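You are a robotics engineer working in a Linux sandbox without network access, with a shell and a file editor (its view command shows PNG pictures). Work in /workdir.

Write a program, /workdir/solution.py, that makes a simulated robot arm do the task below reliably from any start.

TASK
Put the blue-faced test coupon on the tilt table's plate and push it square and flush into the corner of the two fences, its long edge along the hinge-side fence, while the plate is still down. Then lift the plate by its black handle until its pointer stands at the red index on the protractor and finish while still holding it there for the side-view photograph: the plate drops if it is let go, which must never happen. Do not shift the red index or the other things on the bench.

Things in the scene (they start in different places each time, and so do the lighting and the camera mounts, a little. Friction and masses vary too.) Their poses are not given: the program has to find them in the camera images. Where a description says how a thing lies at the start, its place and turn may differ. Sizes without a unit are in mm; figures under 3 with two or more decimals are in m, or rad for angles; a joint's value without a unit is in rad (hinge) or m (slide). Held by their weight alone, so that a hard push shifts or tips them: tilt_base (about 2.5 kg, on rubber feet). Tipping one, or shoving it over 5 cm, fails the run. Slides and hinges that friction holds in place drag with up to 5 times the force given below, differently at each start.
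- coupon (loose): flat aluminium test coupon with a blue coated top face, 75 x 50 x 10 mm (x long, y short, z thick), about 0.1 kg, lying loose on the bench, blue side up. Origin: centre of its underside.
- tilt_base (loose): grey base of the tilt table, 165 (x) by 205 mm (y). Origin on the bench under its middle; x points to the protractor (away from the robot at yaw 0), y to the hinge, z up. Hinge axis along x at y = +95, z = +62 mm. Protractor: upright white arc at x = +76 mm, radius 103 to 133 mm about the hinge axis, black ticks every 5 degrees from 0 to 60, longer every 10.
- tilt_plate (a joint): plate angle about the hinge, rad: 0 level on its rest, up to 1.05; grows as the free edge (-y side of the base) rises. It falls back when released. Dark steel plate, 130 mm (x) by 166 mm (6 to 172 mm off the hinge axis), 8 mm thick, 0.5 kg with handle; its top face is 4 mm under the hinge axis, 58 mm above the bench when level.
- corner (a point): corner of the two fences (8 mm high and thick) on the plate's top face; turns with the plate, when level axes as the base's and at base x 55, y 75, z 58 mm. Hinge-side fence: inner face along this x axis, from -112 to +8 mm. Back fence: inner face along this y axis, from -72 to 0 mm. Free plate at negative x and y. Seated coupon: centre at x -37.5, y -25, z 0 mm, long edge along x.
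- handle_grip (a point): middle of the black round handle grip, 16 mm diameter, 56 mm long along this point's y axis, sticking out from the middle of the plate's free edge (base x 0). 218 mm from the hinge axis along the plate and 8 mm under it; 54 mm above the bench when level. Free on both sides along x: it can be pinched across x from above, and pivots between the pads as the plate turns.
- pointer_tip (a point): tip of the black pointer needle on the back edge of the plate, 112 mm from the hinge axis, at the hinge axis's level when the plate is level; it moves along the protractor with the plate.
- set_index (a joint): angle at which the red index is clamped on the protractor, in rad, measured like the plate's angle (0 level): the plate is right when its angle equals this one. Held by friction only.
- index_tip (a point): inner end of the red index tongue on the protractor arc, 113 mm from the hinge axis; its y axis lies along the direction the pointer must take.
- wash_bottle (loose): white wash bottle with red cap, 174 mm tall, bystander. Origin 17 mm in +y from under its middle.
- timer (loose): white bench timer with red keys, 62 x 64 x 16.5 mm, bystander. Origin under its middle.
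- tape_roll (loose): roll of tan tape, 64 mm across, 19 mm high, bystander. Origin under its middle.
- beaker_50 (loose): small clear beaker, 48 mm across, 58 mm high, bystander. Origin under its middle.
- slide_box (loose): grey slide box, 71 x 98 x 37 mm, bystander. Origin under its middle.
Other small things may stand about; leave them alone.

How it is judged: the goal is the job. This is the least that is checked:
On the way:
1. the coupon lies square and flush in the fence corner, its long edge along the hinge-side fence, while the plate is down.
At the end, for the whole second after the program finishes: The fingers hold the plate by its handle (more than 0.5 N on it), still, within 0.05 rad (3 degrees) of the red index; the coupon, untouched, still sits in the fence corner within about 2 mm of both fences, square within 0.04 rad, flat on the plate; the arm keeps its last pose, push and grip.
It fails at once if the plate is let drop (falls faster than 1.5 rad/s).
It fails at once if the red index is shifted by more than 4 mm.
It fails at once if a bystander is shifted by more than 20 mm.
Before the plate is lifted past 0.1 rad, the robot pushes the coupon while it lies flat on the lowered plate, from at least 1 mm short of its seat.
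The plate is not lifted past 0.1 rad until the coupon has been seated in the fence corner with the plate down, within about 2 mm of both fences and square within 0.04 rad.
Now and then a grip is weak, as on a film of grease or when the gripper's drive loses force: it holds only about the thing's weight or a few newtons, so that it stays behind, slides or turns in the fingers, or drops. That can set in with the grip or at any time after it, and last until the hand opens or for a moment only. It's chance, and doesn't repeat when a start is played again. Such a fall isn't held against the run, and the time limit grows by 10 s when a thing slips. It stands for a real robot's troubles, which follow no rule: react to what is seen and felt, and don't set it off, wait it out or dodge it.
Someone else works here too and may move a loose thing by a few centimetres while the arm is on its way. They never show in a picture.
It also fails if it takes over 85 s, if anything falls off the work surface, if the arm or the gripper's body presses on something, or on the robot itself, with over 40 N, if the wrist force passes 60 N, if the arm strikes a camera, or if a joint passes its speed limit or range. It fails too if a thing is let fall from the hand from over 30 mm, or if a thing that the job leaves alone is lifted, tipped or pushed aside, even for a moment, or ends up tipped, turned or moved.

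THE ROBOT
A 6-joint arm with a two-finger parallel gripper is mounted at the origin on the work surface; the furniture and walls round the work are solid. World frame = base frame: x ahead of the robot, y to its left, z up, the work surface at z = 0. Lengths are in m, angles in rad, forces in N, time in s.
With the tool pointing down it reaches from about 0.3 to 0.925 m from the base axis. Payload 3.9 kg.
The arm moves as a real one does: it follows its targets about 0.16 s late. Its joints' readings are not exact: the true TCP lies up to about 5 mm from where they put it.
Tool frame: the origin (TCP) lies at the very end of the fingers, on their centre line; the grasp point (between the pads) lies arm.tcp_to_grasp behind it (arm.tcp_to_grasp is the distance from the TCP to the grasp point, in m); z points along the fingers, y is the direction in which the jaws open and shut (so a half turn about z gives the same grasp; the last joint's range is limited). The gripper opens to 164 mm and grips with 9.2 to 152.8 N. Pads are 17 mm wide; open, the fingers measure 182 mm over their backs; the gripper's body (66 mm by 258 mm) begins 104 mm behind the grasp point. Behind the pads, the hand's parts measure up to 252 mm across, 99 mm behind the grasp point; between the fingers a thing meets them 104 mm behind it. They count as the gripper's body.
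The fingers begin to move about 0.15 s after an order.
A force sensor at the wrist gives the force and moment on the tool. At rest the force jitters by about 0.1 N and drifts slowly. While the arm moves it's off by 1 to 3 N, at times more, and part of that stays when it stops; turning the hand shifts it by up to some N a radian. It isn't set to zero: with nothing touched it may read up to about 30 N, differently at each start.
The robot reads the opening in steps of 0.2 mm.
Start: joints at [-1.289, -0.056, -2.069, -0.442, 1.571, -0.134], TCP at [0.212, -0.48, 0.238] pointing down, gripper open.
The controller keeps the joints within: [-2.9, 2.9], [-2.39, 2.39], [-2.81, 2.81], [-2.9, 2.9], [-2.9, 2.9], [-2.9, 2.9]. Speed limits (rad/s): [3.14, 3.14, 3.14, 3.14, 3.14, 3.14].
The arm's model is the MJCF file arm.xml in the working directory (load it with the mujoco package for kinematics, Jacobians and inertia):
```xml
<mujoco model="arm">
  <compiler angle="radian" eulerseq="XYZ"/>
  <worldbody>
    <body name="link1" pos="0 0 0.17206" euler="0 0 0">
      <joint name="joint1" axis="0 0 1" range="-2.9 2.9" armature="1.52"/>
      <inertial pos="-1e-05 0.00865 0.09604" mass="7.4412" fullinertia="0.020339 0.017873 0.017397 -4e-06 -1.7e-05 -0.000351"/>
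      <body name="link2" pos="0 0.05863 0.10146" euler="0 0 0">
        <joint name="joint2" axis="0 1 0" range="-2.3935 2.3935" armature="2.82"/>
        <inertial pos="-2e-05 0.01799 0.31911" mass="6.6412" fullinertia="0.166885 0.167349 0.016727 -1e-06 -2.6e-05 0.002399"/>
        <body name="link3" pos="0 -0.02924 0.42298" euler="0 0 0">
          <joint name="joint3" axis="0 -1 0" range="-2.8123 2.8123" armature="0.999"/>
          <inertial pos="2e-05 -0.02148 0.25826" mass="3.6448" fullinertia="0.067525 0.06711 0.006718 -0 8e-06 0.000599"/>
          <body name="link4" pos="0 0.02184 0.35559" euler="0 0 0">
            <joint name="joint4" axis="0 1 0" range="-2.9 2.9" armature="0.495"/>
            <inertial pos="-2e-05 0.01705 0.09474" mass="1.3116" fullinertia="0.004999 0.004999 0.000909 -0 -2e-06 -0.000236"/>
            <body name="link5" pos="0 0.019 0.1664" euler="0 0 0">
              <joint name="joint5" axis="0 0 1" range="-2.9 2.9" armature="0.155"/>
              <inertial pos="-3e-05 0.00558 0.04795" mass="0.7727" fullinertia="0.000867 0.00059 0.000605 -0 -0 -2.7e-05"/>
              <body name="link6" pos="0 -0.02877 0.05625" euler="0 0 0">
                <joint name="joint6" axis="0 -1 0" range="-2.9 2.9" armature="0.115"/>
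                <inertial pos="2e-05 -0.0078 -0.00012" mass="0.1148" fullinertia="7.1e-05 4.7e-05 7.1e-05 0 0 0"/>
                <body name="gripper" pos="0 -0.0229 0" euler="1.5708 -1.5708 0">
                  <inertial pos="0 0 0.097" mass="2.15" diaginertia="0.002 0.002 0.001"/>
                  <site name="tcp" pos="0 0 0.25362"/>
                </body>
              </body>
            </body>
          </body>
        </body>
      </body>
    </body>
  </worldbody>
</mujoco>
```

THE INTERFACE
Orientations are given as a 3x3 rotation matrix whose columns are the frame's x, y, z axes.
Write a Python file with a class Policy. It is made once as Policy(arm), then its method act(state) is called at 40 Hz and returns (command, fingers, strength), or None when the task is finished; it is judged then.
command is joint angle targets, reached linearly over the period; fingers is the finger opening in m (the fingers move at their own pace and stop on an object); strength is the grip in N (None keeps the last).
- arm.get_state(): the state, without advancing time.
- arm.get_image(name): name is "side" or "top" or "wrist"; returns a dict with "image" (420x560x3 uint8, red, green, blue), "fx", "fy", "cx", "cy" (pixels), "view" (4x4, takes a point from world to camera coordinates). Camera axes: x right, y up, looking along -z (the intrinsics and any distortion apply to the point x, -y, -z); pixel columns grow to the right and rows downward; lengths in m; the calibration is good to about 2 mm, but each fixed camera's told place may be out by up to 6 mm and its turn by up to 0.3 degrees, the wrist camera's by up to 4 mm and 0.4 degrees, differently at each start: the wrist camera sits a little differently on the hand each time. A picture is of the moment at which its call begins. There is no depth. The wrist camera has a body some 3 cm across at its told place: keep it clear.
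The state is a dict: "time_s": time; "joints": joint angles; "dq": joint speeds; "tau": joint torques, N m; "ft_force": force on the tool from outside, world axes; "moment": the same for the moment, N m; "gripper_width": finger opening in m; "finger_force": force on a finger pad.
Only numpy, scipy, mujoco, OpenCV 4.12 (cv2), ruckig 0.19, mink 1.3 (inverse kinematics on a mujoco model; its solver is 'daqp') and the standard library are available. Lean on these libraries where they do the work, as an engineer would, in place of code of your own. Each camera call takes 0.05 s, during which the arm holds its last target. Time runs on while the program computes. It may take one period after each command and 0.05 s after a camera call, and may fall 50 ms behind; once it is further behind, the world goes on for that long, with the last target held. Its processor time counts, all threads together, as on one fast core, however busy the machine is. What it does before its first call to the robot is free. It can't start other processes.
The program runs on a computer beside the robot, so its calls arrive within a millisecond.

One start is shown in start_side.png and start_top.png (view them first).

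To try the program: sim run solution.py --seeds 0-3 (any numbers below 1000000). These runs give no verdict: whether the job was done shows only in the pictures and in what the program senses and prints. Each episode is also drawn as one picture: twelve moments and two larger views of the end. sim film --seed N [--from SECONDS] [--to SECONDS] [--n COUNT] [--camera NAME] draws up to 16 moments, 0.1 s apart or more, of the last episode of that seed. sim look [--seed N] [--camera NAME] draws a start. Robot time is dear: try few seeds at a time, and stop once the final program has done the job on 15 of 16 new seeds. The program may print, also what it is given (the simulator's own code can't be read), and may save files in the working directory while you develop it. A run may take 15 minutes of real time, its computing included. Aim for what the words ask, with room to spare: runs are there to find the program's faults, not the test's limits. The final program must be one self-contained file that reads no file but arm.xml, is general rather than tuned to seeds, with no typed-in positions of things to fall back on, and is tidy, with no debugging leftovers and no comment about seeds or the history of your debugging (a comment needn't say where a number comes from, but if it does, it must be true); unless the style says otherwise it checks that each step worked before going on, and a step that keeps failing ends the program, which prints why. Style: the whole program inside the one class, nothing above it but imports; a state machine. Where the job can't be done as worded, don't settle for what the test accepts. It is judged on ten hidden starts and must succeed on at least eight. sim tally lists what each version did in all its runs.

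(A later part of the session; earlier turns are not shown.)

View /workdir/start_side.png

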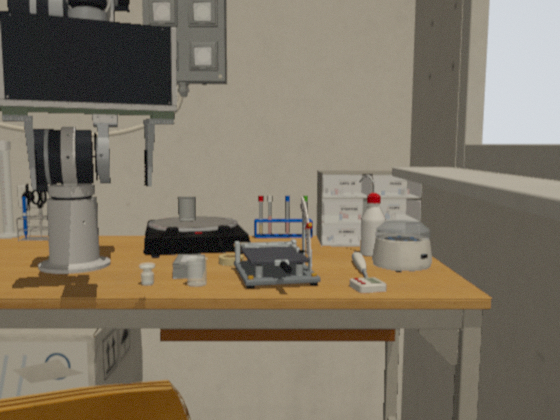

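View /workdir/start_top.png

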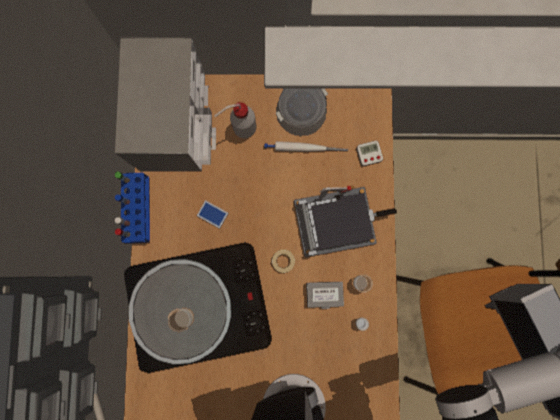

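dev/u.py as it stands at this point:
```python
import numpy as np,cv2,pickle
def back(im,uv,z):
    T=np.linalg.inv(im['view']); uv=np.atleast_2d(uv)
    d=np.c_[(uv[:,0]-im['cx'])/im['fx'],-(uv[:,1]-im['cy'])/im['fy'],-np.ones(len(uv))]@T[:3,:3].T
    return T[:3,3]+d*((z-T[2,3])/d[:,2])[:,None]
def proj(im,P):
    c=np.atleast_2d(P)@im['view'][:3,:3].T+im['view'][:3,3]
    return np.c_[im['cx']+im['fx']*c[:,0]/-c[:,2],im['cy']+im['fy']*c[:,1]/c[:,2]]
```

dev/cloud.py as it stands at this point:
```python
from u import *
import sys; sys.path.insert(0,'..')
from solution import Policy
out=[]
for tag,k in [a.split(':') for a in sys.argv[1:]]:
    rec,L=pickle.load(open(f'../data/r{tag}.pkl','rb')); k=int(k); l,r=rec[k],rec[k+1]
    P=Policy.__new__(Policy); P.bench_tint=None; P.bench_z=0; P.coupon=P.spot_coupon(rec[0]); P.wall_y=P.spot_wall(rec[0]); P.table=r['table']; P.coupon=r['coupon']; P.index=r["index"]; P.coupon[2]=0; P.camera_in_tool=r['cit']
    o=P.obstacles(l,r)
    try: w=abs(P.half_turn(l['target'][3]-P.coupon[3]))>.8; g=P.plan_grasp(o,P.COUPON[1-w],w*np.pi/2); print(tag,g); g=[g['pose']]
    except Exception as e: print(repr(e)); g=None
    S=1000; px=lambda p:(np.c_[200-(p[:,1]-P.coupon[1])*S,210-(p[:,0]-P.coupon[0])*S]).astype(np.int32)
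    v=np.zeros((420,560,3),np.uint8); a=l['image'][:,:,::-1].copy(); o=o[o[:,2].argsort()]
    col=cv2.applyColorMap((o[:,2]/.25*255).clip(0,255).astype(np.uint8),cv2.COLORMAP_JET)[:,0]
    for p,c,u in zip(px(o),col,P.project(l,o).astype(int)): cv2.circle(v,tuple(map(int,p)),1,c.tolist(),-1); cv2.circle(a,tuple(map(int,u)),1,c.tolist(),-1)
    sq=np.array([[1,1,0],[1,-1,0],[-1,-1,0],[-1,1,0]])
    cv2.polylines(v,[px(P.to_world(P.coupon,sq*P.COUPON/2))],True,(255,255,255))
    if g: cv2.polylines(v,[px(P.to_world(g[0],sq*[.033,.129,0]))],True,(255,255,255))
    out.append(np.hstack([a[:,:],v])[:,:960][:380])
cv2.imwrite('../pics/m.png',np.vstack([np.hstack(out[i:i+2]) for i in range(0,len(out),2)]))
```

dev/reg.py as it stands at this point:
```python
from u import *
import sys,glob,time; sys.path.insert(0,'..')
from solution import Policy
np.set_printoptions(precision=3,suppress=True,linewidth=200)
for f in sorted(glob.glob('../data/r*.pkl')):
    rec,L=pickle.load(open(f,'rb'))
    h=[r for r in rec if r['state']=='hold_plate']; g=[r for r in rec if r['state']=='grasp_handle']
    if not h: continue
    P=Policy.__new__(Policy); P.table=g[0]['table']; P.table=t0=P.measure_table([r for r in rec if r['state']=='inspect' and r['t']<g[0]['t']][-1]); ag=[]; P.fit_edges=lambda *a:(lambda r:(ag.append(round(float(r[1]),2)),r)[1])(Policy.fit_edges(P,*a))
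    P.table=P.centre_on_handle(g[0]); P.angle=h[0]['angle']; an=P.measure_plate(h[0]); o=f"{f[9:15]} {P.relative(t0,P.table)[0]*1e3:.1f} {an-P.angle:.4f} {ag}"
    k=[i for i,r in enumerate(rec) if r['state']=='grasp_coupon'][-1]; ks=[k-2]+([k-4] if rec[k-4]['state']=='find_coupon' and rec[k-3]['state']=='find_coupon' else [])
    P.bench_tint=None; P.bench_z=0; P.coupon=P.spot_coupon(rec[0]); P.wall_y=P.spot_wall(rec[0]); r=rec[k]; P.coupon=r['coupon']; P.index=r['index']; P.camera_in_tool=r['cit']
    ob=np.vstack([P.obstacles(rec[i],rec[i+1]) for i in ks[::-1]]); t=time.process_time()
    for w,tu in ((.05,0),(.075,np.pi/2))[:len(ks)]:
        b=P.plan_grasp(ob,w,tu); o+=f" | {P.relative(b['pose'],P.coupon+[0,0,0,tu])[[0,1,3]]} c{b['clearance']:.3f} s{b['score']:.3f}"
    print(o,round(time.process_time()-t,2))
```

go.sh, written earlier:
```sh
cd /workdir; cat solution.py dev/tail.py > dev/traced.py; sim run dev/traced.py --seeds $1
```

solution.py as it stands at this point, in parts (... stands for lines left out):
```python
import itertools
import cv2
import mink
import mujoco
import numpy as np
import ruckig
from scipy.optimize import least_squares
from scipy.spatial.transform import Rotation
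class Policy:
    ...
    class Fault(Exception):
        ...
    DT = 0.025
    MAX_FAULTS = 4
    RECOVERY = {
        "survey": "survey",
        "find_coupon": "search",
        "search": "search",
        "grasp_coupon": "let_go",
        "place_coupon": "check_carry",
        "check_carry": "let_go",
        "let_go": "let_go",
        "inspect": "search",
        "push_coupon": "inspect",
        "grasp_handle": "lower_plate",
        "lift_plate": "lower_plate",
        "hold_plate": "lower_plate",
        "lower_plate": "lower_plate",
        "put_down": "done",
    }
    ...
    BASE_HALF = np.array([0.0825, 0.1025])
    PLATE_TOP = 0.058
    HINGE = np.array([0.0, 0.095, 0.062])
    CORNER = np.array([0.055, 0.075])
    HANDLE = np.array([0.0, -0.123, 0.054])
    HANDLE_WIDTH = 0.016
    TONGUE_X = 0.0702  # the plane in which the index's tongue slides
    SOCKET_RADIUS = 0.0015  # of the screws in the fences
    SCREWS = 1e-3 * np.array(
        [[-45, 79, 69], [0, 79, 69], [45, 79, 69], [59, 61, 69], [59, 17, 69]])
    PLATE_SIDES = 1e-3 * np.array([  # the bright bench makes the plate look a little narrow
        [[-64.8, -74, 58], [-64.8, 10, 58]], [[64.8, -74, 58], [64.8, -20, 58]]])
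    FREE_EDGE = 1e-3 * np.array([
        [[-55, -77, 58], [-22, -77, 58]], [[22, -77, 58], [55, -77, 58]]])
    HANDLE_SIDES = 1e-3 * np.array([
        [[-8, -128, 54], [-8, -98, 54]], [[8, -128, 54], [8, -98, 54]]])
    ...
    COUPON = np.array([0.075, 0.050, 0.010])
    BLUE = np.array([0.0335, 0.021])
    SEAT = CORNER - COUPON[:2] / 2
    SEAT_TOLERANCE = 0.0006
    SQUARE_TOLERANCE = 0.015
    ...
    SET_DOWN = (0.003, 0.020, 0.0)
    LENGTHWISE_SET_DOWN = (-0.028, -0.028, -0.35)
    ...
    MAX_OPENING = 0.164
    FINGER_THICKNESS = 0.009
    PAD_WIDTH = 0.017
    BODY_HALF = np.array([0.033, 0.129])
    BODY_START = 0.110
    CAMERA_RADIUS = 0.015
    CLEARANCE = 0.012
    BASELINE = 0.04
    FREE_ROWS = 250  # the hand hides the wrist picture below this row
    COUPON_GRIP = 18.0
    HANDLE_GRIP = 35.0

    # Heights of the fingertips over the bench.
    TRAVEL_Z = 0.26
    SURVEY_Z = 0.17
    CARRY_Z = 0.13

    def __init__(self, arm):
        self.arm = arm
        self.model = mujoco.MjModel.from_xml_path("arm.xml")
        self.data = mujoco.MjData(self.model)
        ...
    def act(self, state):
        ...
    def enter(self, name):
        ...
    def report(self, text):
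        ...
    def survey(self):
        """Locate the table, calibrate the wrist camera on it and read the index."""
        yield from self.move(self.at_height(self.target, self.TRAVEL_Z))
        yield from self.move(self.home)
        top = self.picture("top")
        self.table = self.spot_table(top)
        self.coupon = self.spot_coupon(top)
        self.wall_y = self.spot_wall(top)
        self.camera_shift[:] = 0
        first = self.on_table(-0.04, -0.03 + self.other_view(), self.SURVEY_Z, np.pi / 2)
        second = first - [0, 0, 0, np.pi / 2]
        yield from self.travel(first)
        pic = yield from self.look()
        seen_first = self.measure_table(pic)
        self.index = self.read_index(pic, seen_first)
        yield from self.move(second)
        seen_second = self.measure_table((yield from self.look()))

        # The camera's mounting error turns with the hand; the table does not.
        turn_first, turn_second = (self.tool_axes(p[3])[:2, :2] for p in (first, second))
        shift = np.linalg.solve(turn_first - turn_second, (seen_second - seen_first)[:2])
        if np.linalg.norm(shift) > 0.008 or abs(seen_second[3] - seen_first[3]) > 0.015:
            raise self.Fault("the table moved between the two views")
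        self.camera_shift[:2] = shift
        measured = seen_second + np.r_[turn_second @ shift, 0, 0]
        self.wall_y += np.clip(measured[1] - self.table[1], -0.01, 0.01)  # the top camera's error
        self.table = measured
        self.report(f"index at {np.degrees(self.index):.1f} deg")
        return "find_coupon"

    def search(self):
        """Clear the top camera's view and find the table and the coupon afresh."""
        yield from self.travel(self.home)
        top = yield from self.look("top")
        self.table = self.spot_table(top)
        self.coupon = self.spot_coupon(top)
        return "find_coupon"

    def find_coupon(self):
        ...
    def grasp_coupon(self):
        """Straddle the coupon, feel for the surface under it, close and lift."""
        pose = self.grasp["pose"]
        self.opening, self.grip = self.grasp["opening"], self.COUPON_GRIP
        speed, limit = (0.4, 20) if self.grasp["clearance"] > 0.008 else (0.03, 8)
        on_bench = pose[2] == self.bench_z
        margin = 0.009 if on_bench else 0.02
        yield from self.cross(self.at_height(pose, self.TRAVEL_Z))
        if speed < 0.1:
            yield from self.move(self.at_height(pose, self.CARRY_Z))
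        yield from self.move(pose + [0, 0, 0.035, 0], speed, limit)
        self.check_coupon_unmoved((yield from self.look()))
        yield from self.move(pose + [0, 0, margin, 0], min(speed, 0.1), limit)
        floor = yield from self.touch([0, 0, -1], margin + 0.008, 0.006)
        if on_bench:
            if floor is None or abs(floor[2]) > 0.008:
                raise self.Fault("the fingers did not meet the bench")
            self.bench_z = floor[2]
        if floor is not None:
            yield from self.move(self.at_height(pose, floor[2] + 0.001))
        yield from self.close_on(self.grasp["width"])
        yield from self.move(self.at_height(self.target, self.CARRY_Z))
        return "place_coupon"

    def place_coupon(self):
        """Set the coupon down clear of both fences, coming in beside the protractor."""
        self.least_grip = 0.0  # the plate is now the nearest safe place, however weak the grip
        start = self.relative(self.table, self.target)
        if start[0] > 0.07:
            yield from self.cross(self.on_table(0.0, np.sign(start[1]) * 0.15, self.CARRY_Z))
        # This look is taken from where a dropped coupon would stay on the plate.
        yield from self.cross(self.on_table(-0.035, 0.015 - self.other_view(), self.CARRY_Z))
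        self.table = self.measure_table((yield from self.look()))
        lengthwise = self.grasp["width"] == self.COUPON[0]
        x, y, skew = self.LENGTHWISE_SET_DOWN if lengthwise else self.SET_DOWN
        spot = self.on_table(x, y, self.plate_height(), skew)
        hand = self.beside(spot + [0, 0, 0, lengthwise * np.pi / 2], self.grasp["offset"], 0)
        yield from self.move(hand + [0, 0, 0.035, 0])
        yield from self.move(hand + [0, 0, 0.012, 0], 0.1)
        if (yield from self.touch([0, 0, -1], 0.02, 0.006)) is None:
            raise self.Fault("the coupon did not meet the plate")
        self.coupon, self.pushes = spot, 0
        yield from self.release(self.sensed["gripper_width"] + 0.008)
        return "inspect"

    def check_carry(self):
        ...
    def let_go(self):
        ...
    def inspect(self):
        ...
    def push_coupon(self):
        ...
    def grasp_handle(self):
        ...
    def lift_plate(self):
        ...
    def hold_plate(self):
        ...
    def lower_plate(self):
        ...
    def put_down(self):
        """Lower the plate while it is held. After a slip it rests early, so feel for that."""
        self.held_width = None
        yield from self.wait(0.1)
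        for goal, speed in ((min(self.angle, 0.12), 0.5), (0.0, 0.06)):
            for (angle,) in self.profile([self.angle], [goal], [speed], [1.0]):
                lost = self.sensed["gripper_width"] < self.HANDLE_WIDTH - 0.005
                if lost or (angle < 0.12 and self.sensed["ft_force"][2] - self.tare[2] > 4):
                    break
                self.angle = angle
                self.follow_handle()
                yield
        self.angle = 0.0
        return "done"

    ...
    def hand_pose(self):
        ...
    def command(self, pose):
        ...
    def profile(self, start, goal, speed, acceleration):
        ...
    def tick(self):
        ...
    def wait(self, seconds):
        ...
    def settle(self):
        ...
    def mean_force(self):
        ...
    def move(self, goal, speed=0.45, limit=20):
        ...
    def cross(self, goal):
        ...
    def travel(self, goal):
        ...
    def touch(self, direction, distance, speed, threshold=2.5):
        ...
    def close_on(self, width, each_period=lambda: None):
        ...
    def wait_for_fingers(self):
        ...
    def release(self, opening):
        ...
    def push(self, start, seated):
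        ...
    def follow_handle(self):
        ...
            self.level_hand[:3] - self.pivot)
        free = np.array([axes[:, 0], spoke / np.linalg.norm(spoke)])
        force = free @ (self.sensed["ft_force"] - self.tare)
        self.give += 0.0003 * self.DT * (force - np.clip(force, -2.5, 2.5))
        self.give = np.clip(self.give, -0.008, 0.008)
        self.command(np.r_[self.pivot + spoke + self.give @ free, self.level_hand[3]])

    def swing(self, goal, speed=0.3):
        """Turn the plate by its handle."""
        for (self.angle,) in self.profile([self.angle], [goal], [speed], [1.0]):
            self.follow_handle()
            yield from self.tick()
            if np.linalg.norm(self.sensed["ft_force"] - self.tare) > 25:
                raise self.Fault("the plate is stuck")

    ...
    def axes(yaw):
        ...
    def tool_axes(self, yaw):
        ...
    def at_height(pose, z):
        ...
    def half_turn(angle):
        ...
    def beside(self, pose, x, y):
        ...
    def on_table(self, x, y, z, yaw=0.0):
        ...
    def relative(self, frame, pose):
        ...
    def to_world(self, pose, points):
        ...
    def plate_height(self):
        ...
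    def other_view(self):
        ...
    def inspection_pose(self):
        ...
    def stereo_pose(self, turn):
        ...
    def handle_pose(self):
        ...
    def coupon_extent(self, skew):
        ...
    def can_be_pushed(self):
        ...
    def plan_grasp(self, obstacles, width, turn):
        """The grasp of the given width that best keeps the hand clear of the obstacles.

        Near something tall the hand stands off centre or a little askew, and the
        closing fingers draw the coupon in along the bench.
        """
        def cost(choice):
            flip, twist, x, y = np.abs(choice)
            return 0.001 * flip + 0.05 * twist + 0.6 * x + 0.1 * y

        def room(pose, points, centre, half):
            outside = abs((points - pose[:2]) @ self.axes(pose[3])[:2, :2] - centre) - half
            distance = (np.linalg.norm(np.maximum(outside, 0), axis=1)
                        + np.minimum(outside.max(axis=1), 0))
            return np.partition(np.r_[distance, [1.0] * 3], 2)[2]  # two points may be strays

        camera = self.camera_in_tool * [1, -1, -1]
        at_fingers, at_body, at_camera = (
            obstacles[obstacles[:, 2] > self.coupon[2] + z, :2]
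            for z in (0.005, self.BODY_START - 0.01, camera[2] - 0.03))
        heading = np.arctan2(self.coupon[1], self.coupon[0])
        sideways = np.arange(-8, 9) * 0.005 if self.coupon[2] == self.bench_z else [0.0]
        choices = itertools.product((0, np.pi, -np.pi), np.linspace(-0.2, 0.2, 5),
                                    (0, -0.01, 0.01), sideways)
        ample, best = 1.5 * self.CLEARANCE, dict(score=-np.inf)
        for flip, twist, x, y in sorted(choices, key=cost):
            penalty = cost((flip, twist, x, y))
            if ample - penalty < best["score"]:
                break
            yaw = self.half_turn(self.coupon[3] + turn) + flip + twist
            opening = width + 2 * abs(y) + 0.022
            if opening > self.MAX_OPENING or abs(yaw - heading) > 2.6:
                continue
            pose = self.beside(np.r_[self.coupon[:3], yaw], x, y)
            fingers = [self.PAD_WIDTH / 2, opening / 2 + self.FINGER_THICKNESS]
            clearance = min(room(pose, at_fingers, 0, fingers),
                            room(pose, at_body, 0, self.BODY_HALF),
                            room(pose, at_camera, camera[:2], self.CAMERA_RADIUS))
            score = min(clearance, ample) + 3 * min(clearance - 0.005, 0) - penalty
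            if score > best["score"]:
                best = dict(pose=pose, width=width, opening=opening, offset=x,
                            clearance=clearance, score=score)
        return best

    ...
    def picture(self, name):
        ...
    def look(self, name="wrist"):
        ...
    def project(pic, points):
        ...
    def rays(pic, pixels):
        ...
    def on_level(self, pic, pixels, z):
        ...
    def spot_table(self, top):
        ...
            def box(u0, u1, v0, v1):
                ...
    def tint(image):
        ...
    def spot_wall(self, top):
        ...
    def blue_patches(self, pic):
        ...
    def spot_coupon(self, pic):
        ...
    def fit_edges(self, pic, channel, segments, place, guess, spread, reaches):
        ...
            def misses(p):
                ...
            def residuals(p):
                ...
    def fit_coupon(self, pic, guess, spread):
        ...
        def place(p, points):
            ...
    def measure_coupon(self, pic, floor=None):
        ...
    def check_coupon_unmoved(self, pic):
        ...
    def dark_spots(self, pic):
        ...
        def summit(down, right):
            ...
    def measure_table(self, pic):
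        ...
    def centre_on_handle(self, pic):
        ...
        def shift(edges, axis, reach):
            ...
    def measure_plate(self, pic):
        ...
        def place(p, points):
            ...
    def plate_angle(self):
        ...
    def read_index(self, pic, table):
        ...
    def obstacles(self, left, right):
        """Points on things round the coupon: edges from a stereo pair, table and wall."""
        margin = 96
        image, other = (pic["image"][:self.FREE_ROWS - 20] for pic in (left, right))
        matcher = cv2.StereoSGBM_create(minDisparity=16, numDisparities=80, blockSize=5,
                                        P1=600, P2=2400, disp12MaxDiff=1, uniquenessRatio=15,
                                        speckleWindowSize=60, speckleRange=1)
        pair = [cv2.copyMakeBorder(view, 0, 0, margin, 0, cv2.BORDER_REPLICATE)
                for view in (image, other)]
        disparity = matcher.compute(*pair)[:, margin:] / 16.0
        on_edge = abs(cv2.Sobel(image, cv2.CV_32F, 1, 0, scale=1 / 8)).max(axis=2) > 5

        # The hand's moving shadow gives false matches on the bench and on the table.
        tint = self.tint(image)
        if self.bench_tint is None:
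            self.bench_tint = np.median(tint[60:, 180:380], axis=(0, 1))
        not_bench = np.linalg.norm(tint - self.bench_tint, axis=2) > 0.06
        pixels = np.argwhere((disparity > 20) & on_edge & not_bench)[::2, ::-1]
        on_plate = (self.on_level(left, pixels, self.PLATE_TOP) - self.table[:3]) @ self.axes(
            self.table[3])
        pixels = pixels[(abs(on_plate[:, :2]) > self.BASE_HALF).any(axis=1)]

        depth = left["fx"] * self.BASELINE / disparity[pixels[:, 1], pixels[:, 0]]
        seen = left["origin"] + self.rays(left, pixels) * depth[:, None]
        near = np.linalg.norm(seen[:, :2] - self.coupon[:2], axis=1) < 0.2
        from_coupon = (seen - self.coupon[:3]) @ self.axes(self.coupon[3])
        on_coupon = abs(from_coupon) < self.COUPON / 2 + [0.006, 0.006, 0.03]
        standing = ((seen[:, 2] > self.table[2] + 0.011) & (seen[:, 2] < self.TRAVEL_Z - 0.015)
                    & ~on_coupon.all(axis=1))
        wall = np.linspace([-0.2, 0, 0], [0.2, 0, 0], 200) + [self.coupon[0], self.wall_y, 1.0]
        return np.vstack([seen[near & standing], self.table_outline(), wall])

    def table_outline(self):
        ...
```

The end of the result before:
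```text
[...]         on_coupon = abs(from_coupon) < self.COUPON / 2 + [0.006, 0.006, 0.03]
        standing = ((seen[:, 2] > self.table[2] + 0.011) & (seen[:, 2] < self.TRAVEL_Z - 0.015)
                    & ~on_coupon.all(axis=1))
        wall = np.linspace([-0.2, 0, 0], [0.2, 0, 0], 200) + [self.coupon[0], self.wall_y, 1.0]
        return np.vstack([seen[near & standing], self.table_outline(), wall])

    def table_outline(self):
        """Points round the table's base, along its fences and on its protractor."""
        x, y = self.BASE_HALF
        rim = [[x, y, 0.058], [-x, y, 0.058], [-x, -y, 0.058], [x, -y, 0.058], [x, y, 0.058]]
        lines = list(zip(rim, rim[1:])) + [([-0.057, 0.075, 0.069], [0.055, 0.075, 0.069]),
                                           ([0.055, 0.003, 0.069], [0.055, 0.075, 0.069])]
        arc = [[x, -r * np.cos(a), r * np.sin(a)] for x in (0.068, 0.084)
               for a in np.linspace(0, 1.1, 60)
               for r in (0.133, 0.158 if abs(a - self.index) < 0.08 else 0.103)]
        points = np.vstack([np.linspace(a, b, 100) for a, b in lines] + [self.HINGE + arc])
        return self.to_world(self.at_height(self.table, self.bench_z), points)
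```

```bash
cd /workdir; cat > dev/ed10.py <<'E'
exec(open('dev/ed.py').read())
rep('''        self.table = self.spot_table(top)
        self.coupon = self.spot_coupon(top)
        return "find_coupon"''','''        rough = self.spot_table(top)
        moved = abs(self.relative(self.table, rough))
        if moved[:2].max() > 0.015 or moved[3] > 0.06:
            self.table = rough
        self.coupon = self.spot_coupon(top)
        return "find_coupon"''')
rep("def swing(self, goal, speed=0.3):","def swing(self, goal):")
rep("self.profile([self.angle], [goal], [speed], [1.0]):\n            self.follow_handle()","self.profile([self.angle], [goal], [0.3], [1.0]):\n            self.follow_handle()")
open('solution.py','w').write(s)
E
python dev/ed10.py; sim run solution.py --seeds 102; sim run solution.py --seeds 104; sim run solution.py --seeds 300-307
```

```text
seed 102: ran (46.76 s, 0.51 s of it while the program computed)
  peaks (forces smoothed over 0.04 s; joint_speed as a share of its limit): {'wrist_N': 14.37, 'joint_speed': 0.54}; upsets: ['coupon was moved 26 mm at 10.2 s']
  printed:
      6.3 s  index at 42.7 deg
     11.3 s  grasp_coupon: the coupon has moved
     27.4 s  coupon 15.7 mm from the back fence, 30.4 mm from the hinge-side fence, 0.001 rad off square
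     37.0 s  coupon -0.0 mm from the back fence, -0.0 mm from the hinge-side fence, 0.000 rad off square
     45.5 s  holding the plate at 42.7 deg, index at 42.7 deg
seed 102 drawn, picture: /workdir/pics/film_41_102.png
1 run
seed 104: ran (41.09 s, 0.49 s of it while the program computed)
  peaks (forces smoothed over 0.04 s; joint_speed as a share of its limit): {'wrist_N': 14.99, 'joint_speed': 0.56}
  printed:
      6.2 s  index at 35.5 deg
     22.1 s  coupon 15.8 mm from the back fence, 30.3 mm from the hinge-side fence, 0.000 rad off square
     31.7 s  coupon 0.0 mm from the back fence, -0.0 mm from the hinge-side fence, -0.000 rad off square
     39.8 s  holding the plate at 35.6 deg, index at 35.5 deg
seed 104 drawn, picture: /workdir/pics/film_42_104.png
1 run
seed 300: ran (45.08 s, 0.53 s of it while the program computed)
  peaks (forces smoothed over 0.04 s; joint_speed as a share of its limit): {'wrist_N': 16.3, 'joint_speed': 0.55}; upsets: ['coupon was moved 15 mm at 10.3 s']
  printed:
      6.2 s  index at 32.7 deg
     11.4 s  grasp_coupon: the coupon has moved
     26.3 s  coupon 14.6 mm from the back fence, 30.5 mm from the hinge-side fence, -0.002 rad off square
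     35.9 s  coupon -0.0 mm from the back fence, -0.0 mm from the hinge-side fence, 0.001 rad off square
     43.8 s  holding the plate at 32.8 deg, index at 32.7 deg
seed 301: ran (63.14 s, 7.14 s of it while the program computed)
  peaks (forces smoothed over 0.04 s; joint_speed as a share of its limit): {'wrist_N': 2.91, 'joint_speed': 0.5}; upsets: ['coupon was moved 23 mm at 14.0 s']
  printed:
      6.4 s  index at 23.0 deg
     15.2 s  grasp_coupon: the coupon has moved
     22.6 s  find_coupon: there is no room for the hand round the coupon
     32.3 s  find_coupon: there is no room for the hand round the coupon
     41.9 s  find_coupon: there is no room for the hand round the coupon
     51.5 s  find_coupon: there is no room for the hand round the coupon
     61.1 s  find_coupon: there is no room for the hand round the coupon
     61.1 s  giving up, find_coupon keeps failing
seed 302: ran (47.21 s, 0.51 s of it while the program computed)
  peaks (forces smoothed over 0.04 s; joint_speed as a share of its limit): {'wrist_N': 13.88, 'joint_speed': 0.54}; upsets: ['coupon was moved 35 mm at 9.8 s']
  printed:
      6.3 s  index at 40.1 deg
     11.6 s  grasp_coupon: the coupon has moved
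     27.8 s  coupon 15.9 mm from the back fence, 30.7 mm from the hinge-side fence, -0.008 rad off square
     37.5 s  coupon 0.0 mm from the back fence, -0.0 mm from the hinge-side fence, 0.002 rad off square
     45.9 s  holding the plate at 40.1 deg, index at 40.1 deg
seed 303: ran (40.75 s, 0.53 s of it while the program computed)
  peaks (forces smoothed over 0.04 s; joint_speed as a share of its limit): {'wrist_N': 14.53, 'joint_speed': 0.55}
  printed:
      6.2 s  index at 26.5 deg
     22.1 s  coupon 16.7 mm from the back fence, 30.5 mm from the hinge-side fence, -0.010 rad off square
     31.9 s  coupon -0.1 mm from the back fence, 0.0 mm from the hinge-side fence, 0.000 rad off square
     39.5 s  holding the plate at 26.5 deg, index at 26.5 deg
seed 304: ran (41.08 s, 0.48 s of it while the program computed)
  peaks (forces smoothed over 0.04 s; joint_speed as a share of its limit): {'wrist_N': 15.53, 'joint_speed': 0.54}
  printed:
      6.3 s  index at 29.3 deg
     22.3 s  coupon 16.0 mm from the back fence, 30.7 mm from the hinge-side fence, -0.005 rad off square
     32.1 s  coupon -0.1 mm from the back fence, -0.1 mm from the hinge-side fence, -0.001 rad off square
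     39.8 s  holding the plate at 29.3 deg, index at 29.3 deg
seed 305: ran (52.97 s, 2.62 s of it while the program computed)
  peaks (forces smoothed over 0.04 s; joint_speed as a share of its limit): {'wrist_N': 35.1, 'joint_speed': 0.75}; upsets: ['coupon was moved 32 mm at 8.1 s']
  printed:
      6.3 s  index at 24.7 deg
     13.4 s  find_coupon: unexpected contact
     22.9 s  find_coupon: unexpected contact
     32.5 s  find_coupon: unexpected contact
     42.1 s  find_coupon: unexpected contact
     51.7 s  find_coupon: unexpected contact
     51.7 s  giving up, find_coupon keeps failing
seed 306: ran (42.2 s, 0.5 s of it while the program computed)
  peaks (forces smoothed over 0.04 s; joint_speed as a share of its limit): {'wrist_N': 15.54, 'joint_speed': 0.53}; upsets: ['coupon was moved 31 mm at 8.2 s']
  printed:
      6.4 s  index at 22.6 deg
     23.1 s  coupon 15.8 mm from the back fence, 30.7 mm from the hinge-side fence, -0.004 rad off square
     33.0 s  coupon 0.0 mm from the back fence, -0.0 mm from the hinge-side fence, -0.001 rad off square
     40.9 s  holding the plate at 22.6 deg, index at 22.6 deg
seed 307: ran (41.71 s, 0.51 s of it while the program computed)
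  peaks (forces smoothed over 0.04 s; joint_speed as a share of its limit): {'wrist_N': 15.69, 'joint_speed': 0.66}
  printed:
      6.4 s  index at 27.6 deg
     23.1 s  coupon 13.7 mm from the back fence, 30.5 mm from the hinge-side fence, 0.002 rad off square
     32.8 s  coupon -0.0 mm from the back fence, -0.0 mm from the hinge-side fence, -0.001 rad off square
     40.4 s  holding the plate at 27.6 deg, index at 27.6 deg
seed 300 drawn, picture: /workdir/pics/film_50_300.png
seed 301 drawn, picture: /workdir/pics/film_50_301.png
seed 302 drawn, picture: /workdir/pics/film_50_302.png
seed 303 drawn, picture: /workdir/pics/film_50_303.png
seed 304 drawn, picture: /workdir/pics/film_50_304.png
seed 305 drawn, picture: /workdir/pics/film_50_305.png
seed 306 drawn, picture: /workdir/pics/film_50_306.png
seed 307 drawn, picture: /workdir/pics/film_50_307.png
8 run
```

```bash
cd /workdir; cat > dev/inj.py <<'E'

_B2=Policy
class Policy(_B2):
    def enter(s,n):
        super().enter('done' if n=='search' else n)
E
cat solution.py dev/tail.py dev/inj.py > dev/injected.py; sim run dev/injected.py --seeds 301 | tee /tmp/a;  sim run dev/injected.py --seeds 305 | tee /tmp/b; cd dev; A=$(grep tag /tmp/a | awk '{print $2}'); B=$(grep tag /tmp/b | awk '{print $2}'); python - $A $B <<'E'
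from u import *
import sys
np.set_printoptions(precision=3,suppress=True,linewidth=200)
rec,L=pickle.load(open(f'../data/r{sys.argv[2]}.pkl','rb')); print(L[-50::3][:,[0,1,2,3,4,5,6,7,8,9,10,11]]); print([(r['state'],r['t'],r['target'],r['coupon']) for r in rec[3:]])
E
echo $A $B
```

```text
seed 301: ran (24.67 s, 2.02 s of it while the program computed)
  peaks (forces smoothed over 0.04 s; joint_speed as a share of its limit): {'wrist_N': 2.6, 'joint_speed': 0.5}; upsets: ['coupon was moved 23 mm at 14.0 s']
  printed:
    tag 926522
      6.4 s  index at 22.9 deg
       grasp 3 0.05 [ 0.01   0.035  0.    -0.2  ] [ 0.579  0.189  0.    -0.201] 0.012 1915 shift [ 0.0016 -0.0004  0.    ]
       grasp 5 0.05 [ 0.01   0.035  0.    -0.2  ] [ 0.579  0.19   0.    -0.199] 0.011 4979 shift [ 0.0016 -0.0004  0.    ]
       grasp 5 0.075 [ 0.01  -0.03   0.    -1.571] [0.565 0.225 0.    1.172] 0.01 4979 shift [ 0.0016 -0.0004  0.    ]
       fit grasp_coupon [ 0.5995  0.221  -0.0155 -0.4041  0.0066  0.026 ] 0.11
     15.2 s  grasp_coupon: the coupon has moved
       grasp 9 0.05 [ 0.01  0.04  0.   -0.2 ] [ 0.596  0.197  0.    -0.2  ] -0.005 2377 shift [ 0.0016 -0.0004  0.    ]
       grasp 11 0.05 [ 0.01  0.04  0.   -0.2 ] [ 0.597  0.197  0.    -0.2  ] -0.006 5406 shift [ 0.0016 -0.0004  0.    ]
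       grasp 11 0.075 [ 0.01  -0.02   0.    -1.371] [0.593 0.237 0.    0.97 ] -0.002 5406 shift [ 0.0016 -0.0004  0.    ]
     22.6 s  find_coupon: there is no room for the hand round the coupon
seed 301 drawn, picture: /workdir/pics/film_51_301.png
1 run
seed 305: ran (14.57 s, 0.49 s of it while the program computed)
  peaks (forces smoothed over 0.04 s; joint_speed as a share of its limit): {'wrist_N': 32.83, 'joint_speed': 0.75}; upsets: ['coupon was moved 32 mm at 8.1 s']
  printed:
    tag 722199
      6.3 s  index at 24.7 deg
       grasp 4 0.05 [0. 0. 0. 0.] [ 0.448  0.318  0.    -1.394] 0.008 2567 shift [-0.0002 -0.003   0.    ]
     13.2 s  find_coupon: unexpected contact
seed 305 drawn, picture: /workdir/pics/film_52_305.png
1 run
[[11.992  0.398  0.313  0.26  -0.845  0.397  0.314  0.26  -1.102 -6.98  -7.075 11.549]
 [12.067  0.398  0.312  0.26  -0.733  0.397  0.314  0.26  -0.998 -6.449 -7.035 11.263]
 [12.142  0.398  0.311  0.26  -0.62   0.397  0.313  0.26  -0.889 -7.877 -7.118 11.413]
 [12.217  0.398  0.31   0.26  -0.508  0.398  0.312  0.26  -0.778 -7.468 -7.97  11.57 ]
 [12.292  0.398  0.31   0.26  -0.395  0.398  0.312  0.26  -0.666 -8.201 -8.31  10.63 ]
 [12.367  0.398  0.309  0.26  -0.283  0.398  0.311  0.26  -0.554 -6.722 -8.038 10.591]
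 [12.442  0.399  0.308  0.26  -0.17   0.398  0.31   0.26  -0.442 -7.033 -6.892 11.737]
 [12.517  0.399  0.307  0.26  -0.063  0.398  0.309  0.26  -0.329 -6.905 -5.991 11.601]
 [12.592  0.399  0.307  0.26   0.029  0.398  0.309  0.26  -0.218 -8.017 -6.018 11.757]
 [12.667  0.399  0.306  0.26   0.098  0.399  0.308  0.26  -0.112 -7.111 -5.694 10.921]
 [12.742  0.399  0.306  0.26   0.145  0.399  0.307  0.26  -0.019 -6.808 -6.342 11.357]
 [12.817  0.399  0.306  0.26   0.17   0.399  0.307  0.26   0.056 -6.557 -5.745 11.604]
 [12.892  0.399  0.306  0.26   0.176  0.399  0.306  0.26   0.111 -7.454 -5.648 12.216]
 [12.967  0.399  0.308  0.26  -0.146  0.4    0.305  0.26   0.124 23.017 -8.71  14.313]
 [13.042  0.399  0.308  0.26  -0.146  0.399  0.306  0.26   0.033 -8.189 -6.251 12.151]
 [13.117  0.399  0.308  0.26  -0.146  0.399  0.307  0.26  -0.06  -7.179 -6.019 11.347]
 [13.192  0.399  0.308  0.26  -0.146  0.399  0.307  0.26  -0.108 -7.762 -6.073 10.704]]
[('find_coupon', 9.2917, array([ 0.451,  0.338,  0.26 , -1.388]), array([ 0.46 ,  0.289,  0.   , -1.388])), ('find_coupon', 9.9667, array([ 0.436,  0.359,  0.26 , -1.394]), array([ 0.448,  0.318, -0.002, -1.394])), ('find_coupon', 10.8167, array([ 0.397,  0.352,  0.26 , -1.394]), array([ 0.448,  0.318, -0.004, -1.394])), ('done', 13.2167, array([ 0.399,  0.308,  0.26 , -0.146]), array([ 0.448,  0.318,  0.   , -1.394]))]
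926522 722199
```

```bash
cd /workdir/dev; python cloud.py 926522:9 926522:11 722199:4 722199:4 | cut -c1-10; python - <<'E'
from u import *
rec,L=pickle.load(open('../data/r722199.pkl','rb')); r=rec[-1]; m=cv2.imread('../pics/m.png')
v=cv2.resize(r['image'][:200,100:420,::-1],None,fx=3,fy=3,interpolation=cv2.INTER_CUBIC)
for z in (.40,.45,.5,.55):
    for x in (.2,.3,.35,.4):
        u=(proj(r,[x,.44,z])[0]-[100,0])*3; cv2.circle(v,tuple(u.astype(int).tolist()),3,(0,255,0),-1)
r=pickle.load(open('../data/r926522.pkl','rb'))[0][-1]
w=cv2.resize(r['image'][:200,100:420,::-1],None,fx=3,fy=3,interpolation=cv2.INTER_CUBIC)
for z in (.40,.45,.5,.55):
    for x in (.2,.3,.35,.4):
        u=(proj(r,[x,.44,z])[0]-[100,0])*3; cv2.circle(w,tuple(u.astype(int).tolist()),3,(0,255,0),-1)
cv2.imwrite('../pics/m.png',np.vstack([m,np.hstack([v,w])]))
E
```

View /workdir/pics/m.png

```text
926522 {'p
926522 {'p
722199 {'p
722199 {'p
```

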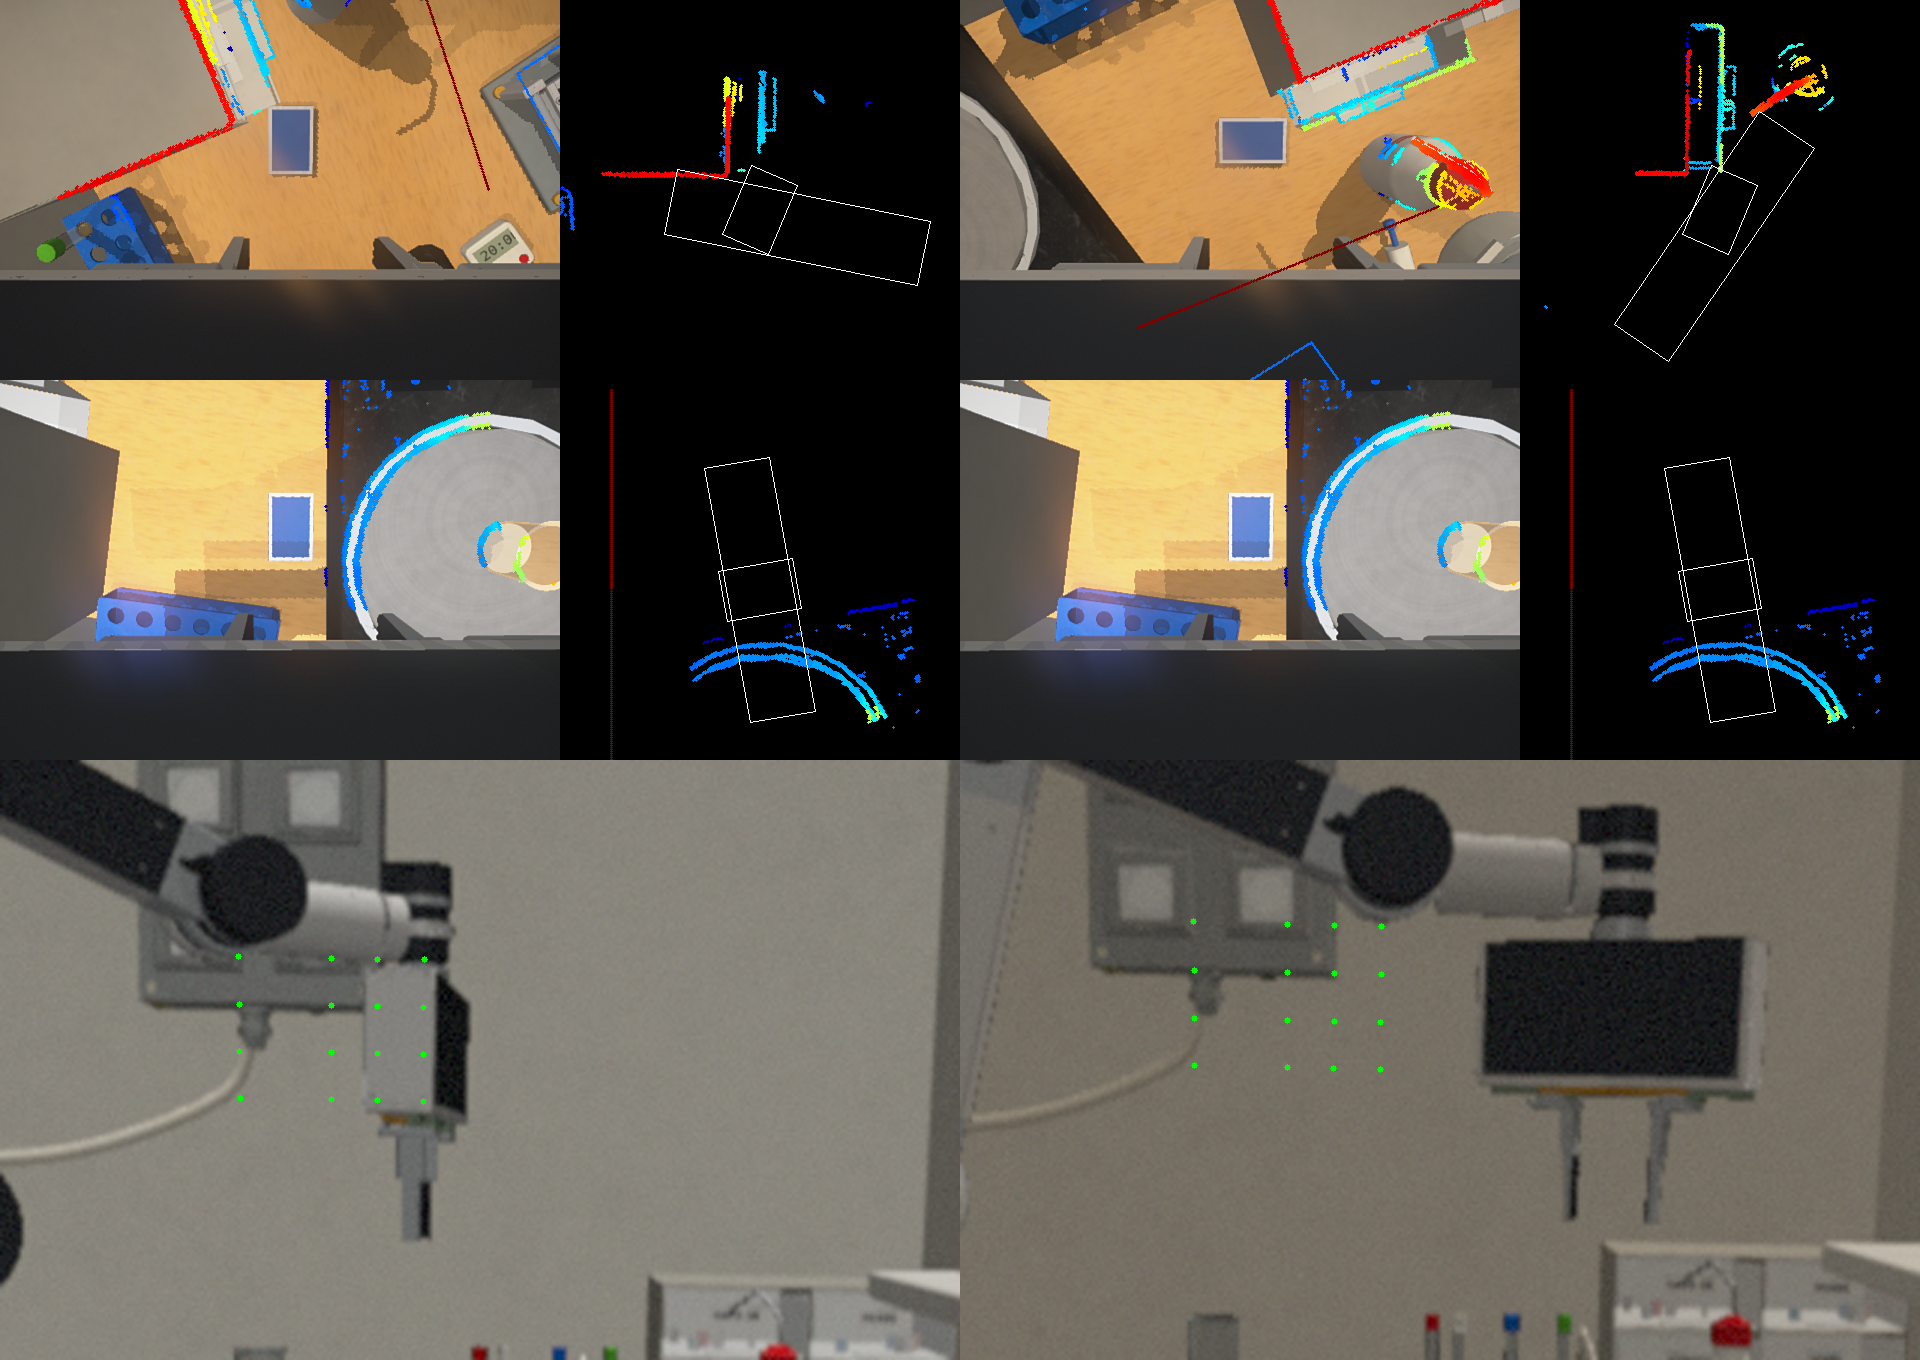

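```bash
cd /workdir; cat > dev/ed11.py <<'E'
exec(open('dev/ed.py').read())
rep("    TRAVEL_Z = 0.26\n","    TRAVEL_Z = 0.238  # over what stands on the bench, under what hangs on the wall\n")
rep("seen[:, 2] < self.TRAVEL_Z - 0.015","seen[:, 2] < self.TRAVEL_Z + 0.005")
rep("(0, -0.01, 0.01), sideways)","np.linspace(-0.024, 0.024, 7), sideways)")
rep('''            if opening > self.MAX_OPENING or abs(yaw - heading) > 2.6:
''','''            # Gripped near one end, the coupon would swivel if it were drawn in far.
            secure = abs(x) < 0.01 or (abs(x) < length / 3 and abs(y) < 0.012)
            if not secure or opening > self.MAX_OPENING or abs(yaw - heading) > 2.6:
''')
rep('''        heading = np.arctan2(self.coupon[1], self.coupon[0])
''','''        heading = np.arctan2(self.coupon[1], self.coupon[0])
        length = self.COUPON[:2].sum() - width
''')
rep("offset=x,\n","offset=(x, y),\n")
rep('''self.grasp["offset"], 0)''','''self.grasp["offset"][0], 0)''')
rep('''        hand = self.beside(spot + [0, 0, 0, lengthwise * np.pi / 2], self.grasp["offset"][0], 0)
''','''        hand = spot + [0, 0, 0, lengthwise * np.pi / 2]
        hand = self.beside(hand, self.grasp["offset"][0], 0)
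''')
rep('''        speed, limit = (0.4, 20) if self.grasp["clearance"] > 0.008 else (0.03, 8)
''','''        tight = self.grasp["clearance"] < 0.008 or abs(self.grasp["offset"][1]) > 0.022
        speed, limit = (0.03, 8) if tight else (0.4, 20)
''')
rep("        if speed < 0.1:\n","        if tight:\n")
open('solution.py','w').write(s)
E
python dev/ed11.py; cd dev; python reg.py | sed 's/\[0\.9[^|]*//' | grep -v "s0.01"; python cloud.py 926522:9 926522:11;  sh go.sh 301; sh go.sh 305
```

```text
173758 2.3 -0.0091 | [ 0.008  0.04  -0.2  ] c-0.022 s-0.124 | [ 0.   0.  -0.2] c0.020 s0.005 0.49
604924 1.4 -0.0102 | [-0.008  0.01   0.   ] c0.015 s0.009 0.03
698185 2.5 -0.0074 | [0.008 0.04  0.1  ] c0.011 s-0.003 | [0.008 0.03  0.   ] c0.008 s0.000 0.47
709041 2.4 -0.0115 | [0.024 0.01  0.1  ] c0.018 s-0.002 | [-0.008  0.03   0.2  ] c-0.021 s-0.116 0.63
930800 2.1 -0.0172 | [0.   0.04 0.  ] c0.004 s-0.003 | [ 0.008 -0.03   0.   ] c-0.001 s-0.026 0.67
992087 1.3 -0.0089 | [0.016 0.005 0.   ] c0.011 s0.001 | [0.008 0.03  0.   ] c0.015 s0.008 0.23
926522 {'pose': array([ 0.58868347,  0.22951344,  0.        , -0.20031123]), 'width': np.float64(0.05), 'opening': np.float64(0.092), 'offset': (np.float64(-0.024), np.float64(-0.01)), 'clearance': np.float64(0.0014664579769630565), 'score': np.float64(-0.03453416809214778)}
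926522 {'pose': array([0.59792652, 0.22642545, 0.        , 0.97034019]), 'width': np.float64(0.075), 'opening': np.float64(0.11699999999999999), 'offset': (np.float64(-0.016), np.float64(0.01)), 'clearance': np.float64(0.000323324522155187), 'score': np.float64(-0.03430670191137925)}
seed 301: ran (54.13 s, 2.08 s of it while the program computed)
  peaks (forces smoothed over 0.04 s; joint_speed as a share of its limit): {'wrist_N': 15.08, 'joint_speed': 0.52}; upsets: ['coupon was moved 23 mm at 7.8 s']
  printed:
    tag 008627
      6.0 s  index at 22.9 deg
      8.4 s  find_coupon: the coupon's blue face is not in view
       grasp 5 0.05 [ 0.024  0.01   0.    -0.2  ] [ 0.589  0.229  0.    -0.201] 0.002 2128 shift [ 0.0016 -0.0004  0.    ]
       grasp 7 0.05 [ 0.024  0.01   0.    -0.2  ] [ 0.59   0.229  0.    -0.199] 0.001 5387 shift [ 0.0016 -0.0004  0.    ]
       grasp 7 0.075 [ 0.016 -0.01   0.    -1.371] [0.598 0.227 0.    0.971] -0.001 5387 shift [ 0.0016 -0.0004  0.    ]
       touch [ 0  0 -1] (0.0056, 0.0034)
       28.5 -> place_coupon
       touch [ 0  0 -1] (0.011, 0.0624)
     35.7 s  coupon 11.1 mm from the back fence, 30.9 mm from the hinge-side fence, -0.002 rad off square
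       touch [-0.2  1.   0. ] (0.0047, 0.0644)
       touch [1.  0.3 0. ] (0.0033, 0.0644)
     45.4 s  coupon 0.0 mm from the back fence, -0.1 mm from the hinge-side fence, -0.000 rad off square
       fit grasp_handle [0.0014] 0.69
       49.5 -> lift_plate
       fit lift_plate [ 3.891e-01  2.000e-04 -1.200e-03] 0.84
       fit lift_plate [ 3.891e-01  2.000e-04 -1.200e-03] 0.84
       fit hold_plate [ 4.004e-01  2.000e-04 -1.200e-03] 0.91
       fit hold_plate [ 4.003e-01  2.000e-04 -1.300e-03] 0.91
       fit hold_plate [ 4.007e-01  2.000e-04 -1.400e-03] 0.93
       fit hold_plate [ 4.006e-01  2.000e-04 -1.400e-03] 0.93
     52.8 s  holding the plate at 23.0 deg, index at 22.9 deg
seed 301 drawn, picture: /workdir/pics/film_53_301.png
1 run
seed 305: ran (48.56 s, 1.01 s of it while the program computed)
  peaks (forces smoothed over 0.04 s; joint_speed as a share of its limit): {'wrist_N': 14.05, 'joint_speed': 0.75}; upsets: ['coupon was moved 32 mm at 7.6 s']
  printed:
    tag 760678
      5.9 s  index at 24.6 deg
       grasp 4 0.05 [0. 0. 0. 0.] [ 0.448  0.318  0.    -1.394] 0.007 2512 shift [-0.0002 -0.003   0.    ]
       grasp 6 0.05 [ 0.   0.   0.  -0.1] [ 0.448  0.316  0.    -1.294] 0.001 5752 shift [-0.0002 -0.003   0.    ]
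       grasp 6 0.075 [-0.008  0.02   0.    -1.571] [0.459 0.298 0.    0.177] 0.018 5752 shift [-0.0002 -0.003   0.    ]
       touch [ 0  0 -1] (0.0056, 0.0034)
       19.9 -> place_coupon
       touch [ 0  0 -1] (0.0049, 0.0685)
     27.2 s  coupon 45.3 mm from the back fence, 77.4 mm from the hinge-side fence, -0.348 rad off square
       touch [-0.  1.  0.] (0.0038, 0.0644)
       touch [1.  0.1 0. ] (0.0034, 0.0644)
     39.8 s  coupon -0.1 mm from the back fence, -0.0 mm from the hinge-side fence, -0.000 rad off square
       43.8 -> lift_plate
       fit lift_plate [ 4.21e-01  2.00e-04 -1.40e-03] 0.88
       fit lift_plate [ 4.21e-01  2.00e-04 -1.30e-03] 0.88
       fit hold_plate [ 4.303e-01  2.000e-04 -1.000e-03] 0.91
       fit hold_plate [ 4.303e-01  2.000e-04 -1.000e-03] 0.9
       fit hold_plate [ 4.305e-01  2.000e-04 -1.300e-03] 0.9
       fit hold_plate [ 4.305e-01  2.000e-04 -1.200e-03] 0.9
     47.2 s  holding the plate at 24.7 deg, index at 24.6 deg
seed 305 drawn, picture: /workdir/pics/film_54_305.png
1 run
```

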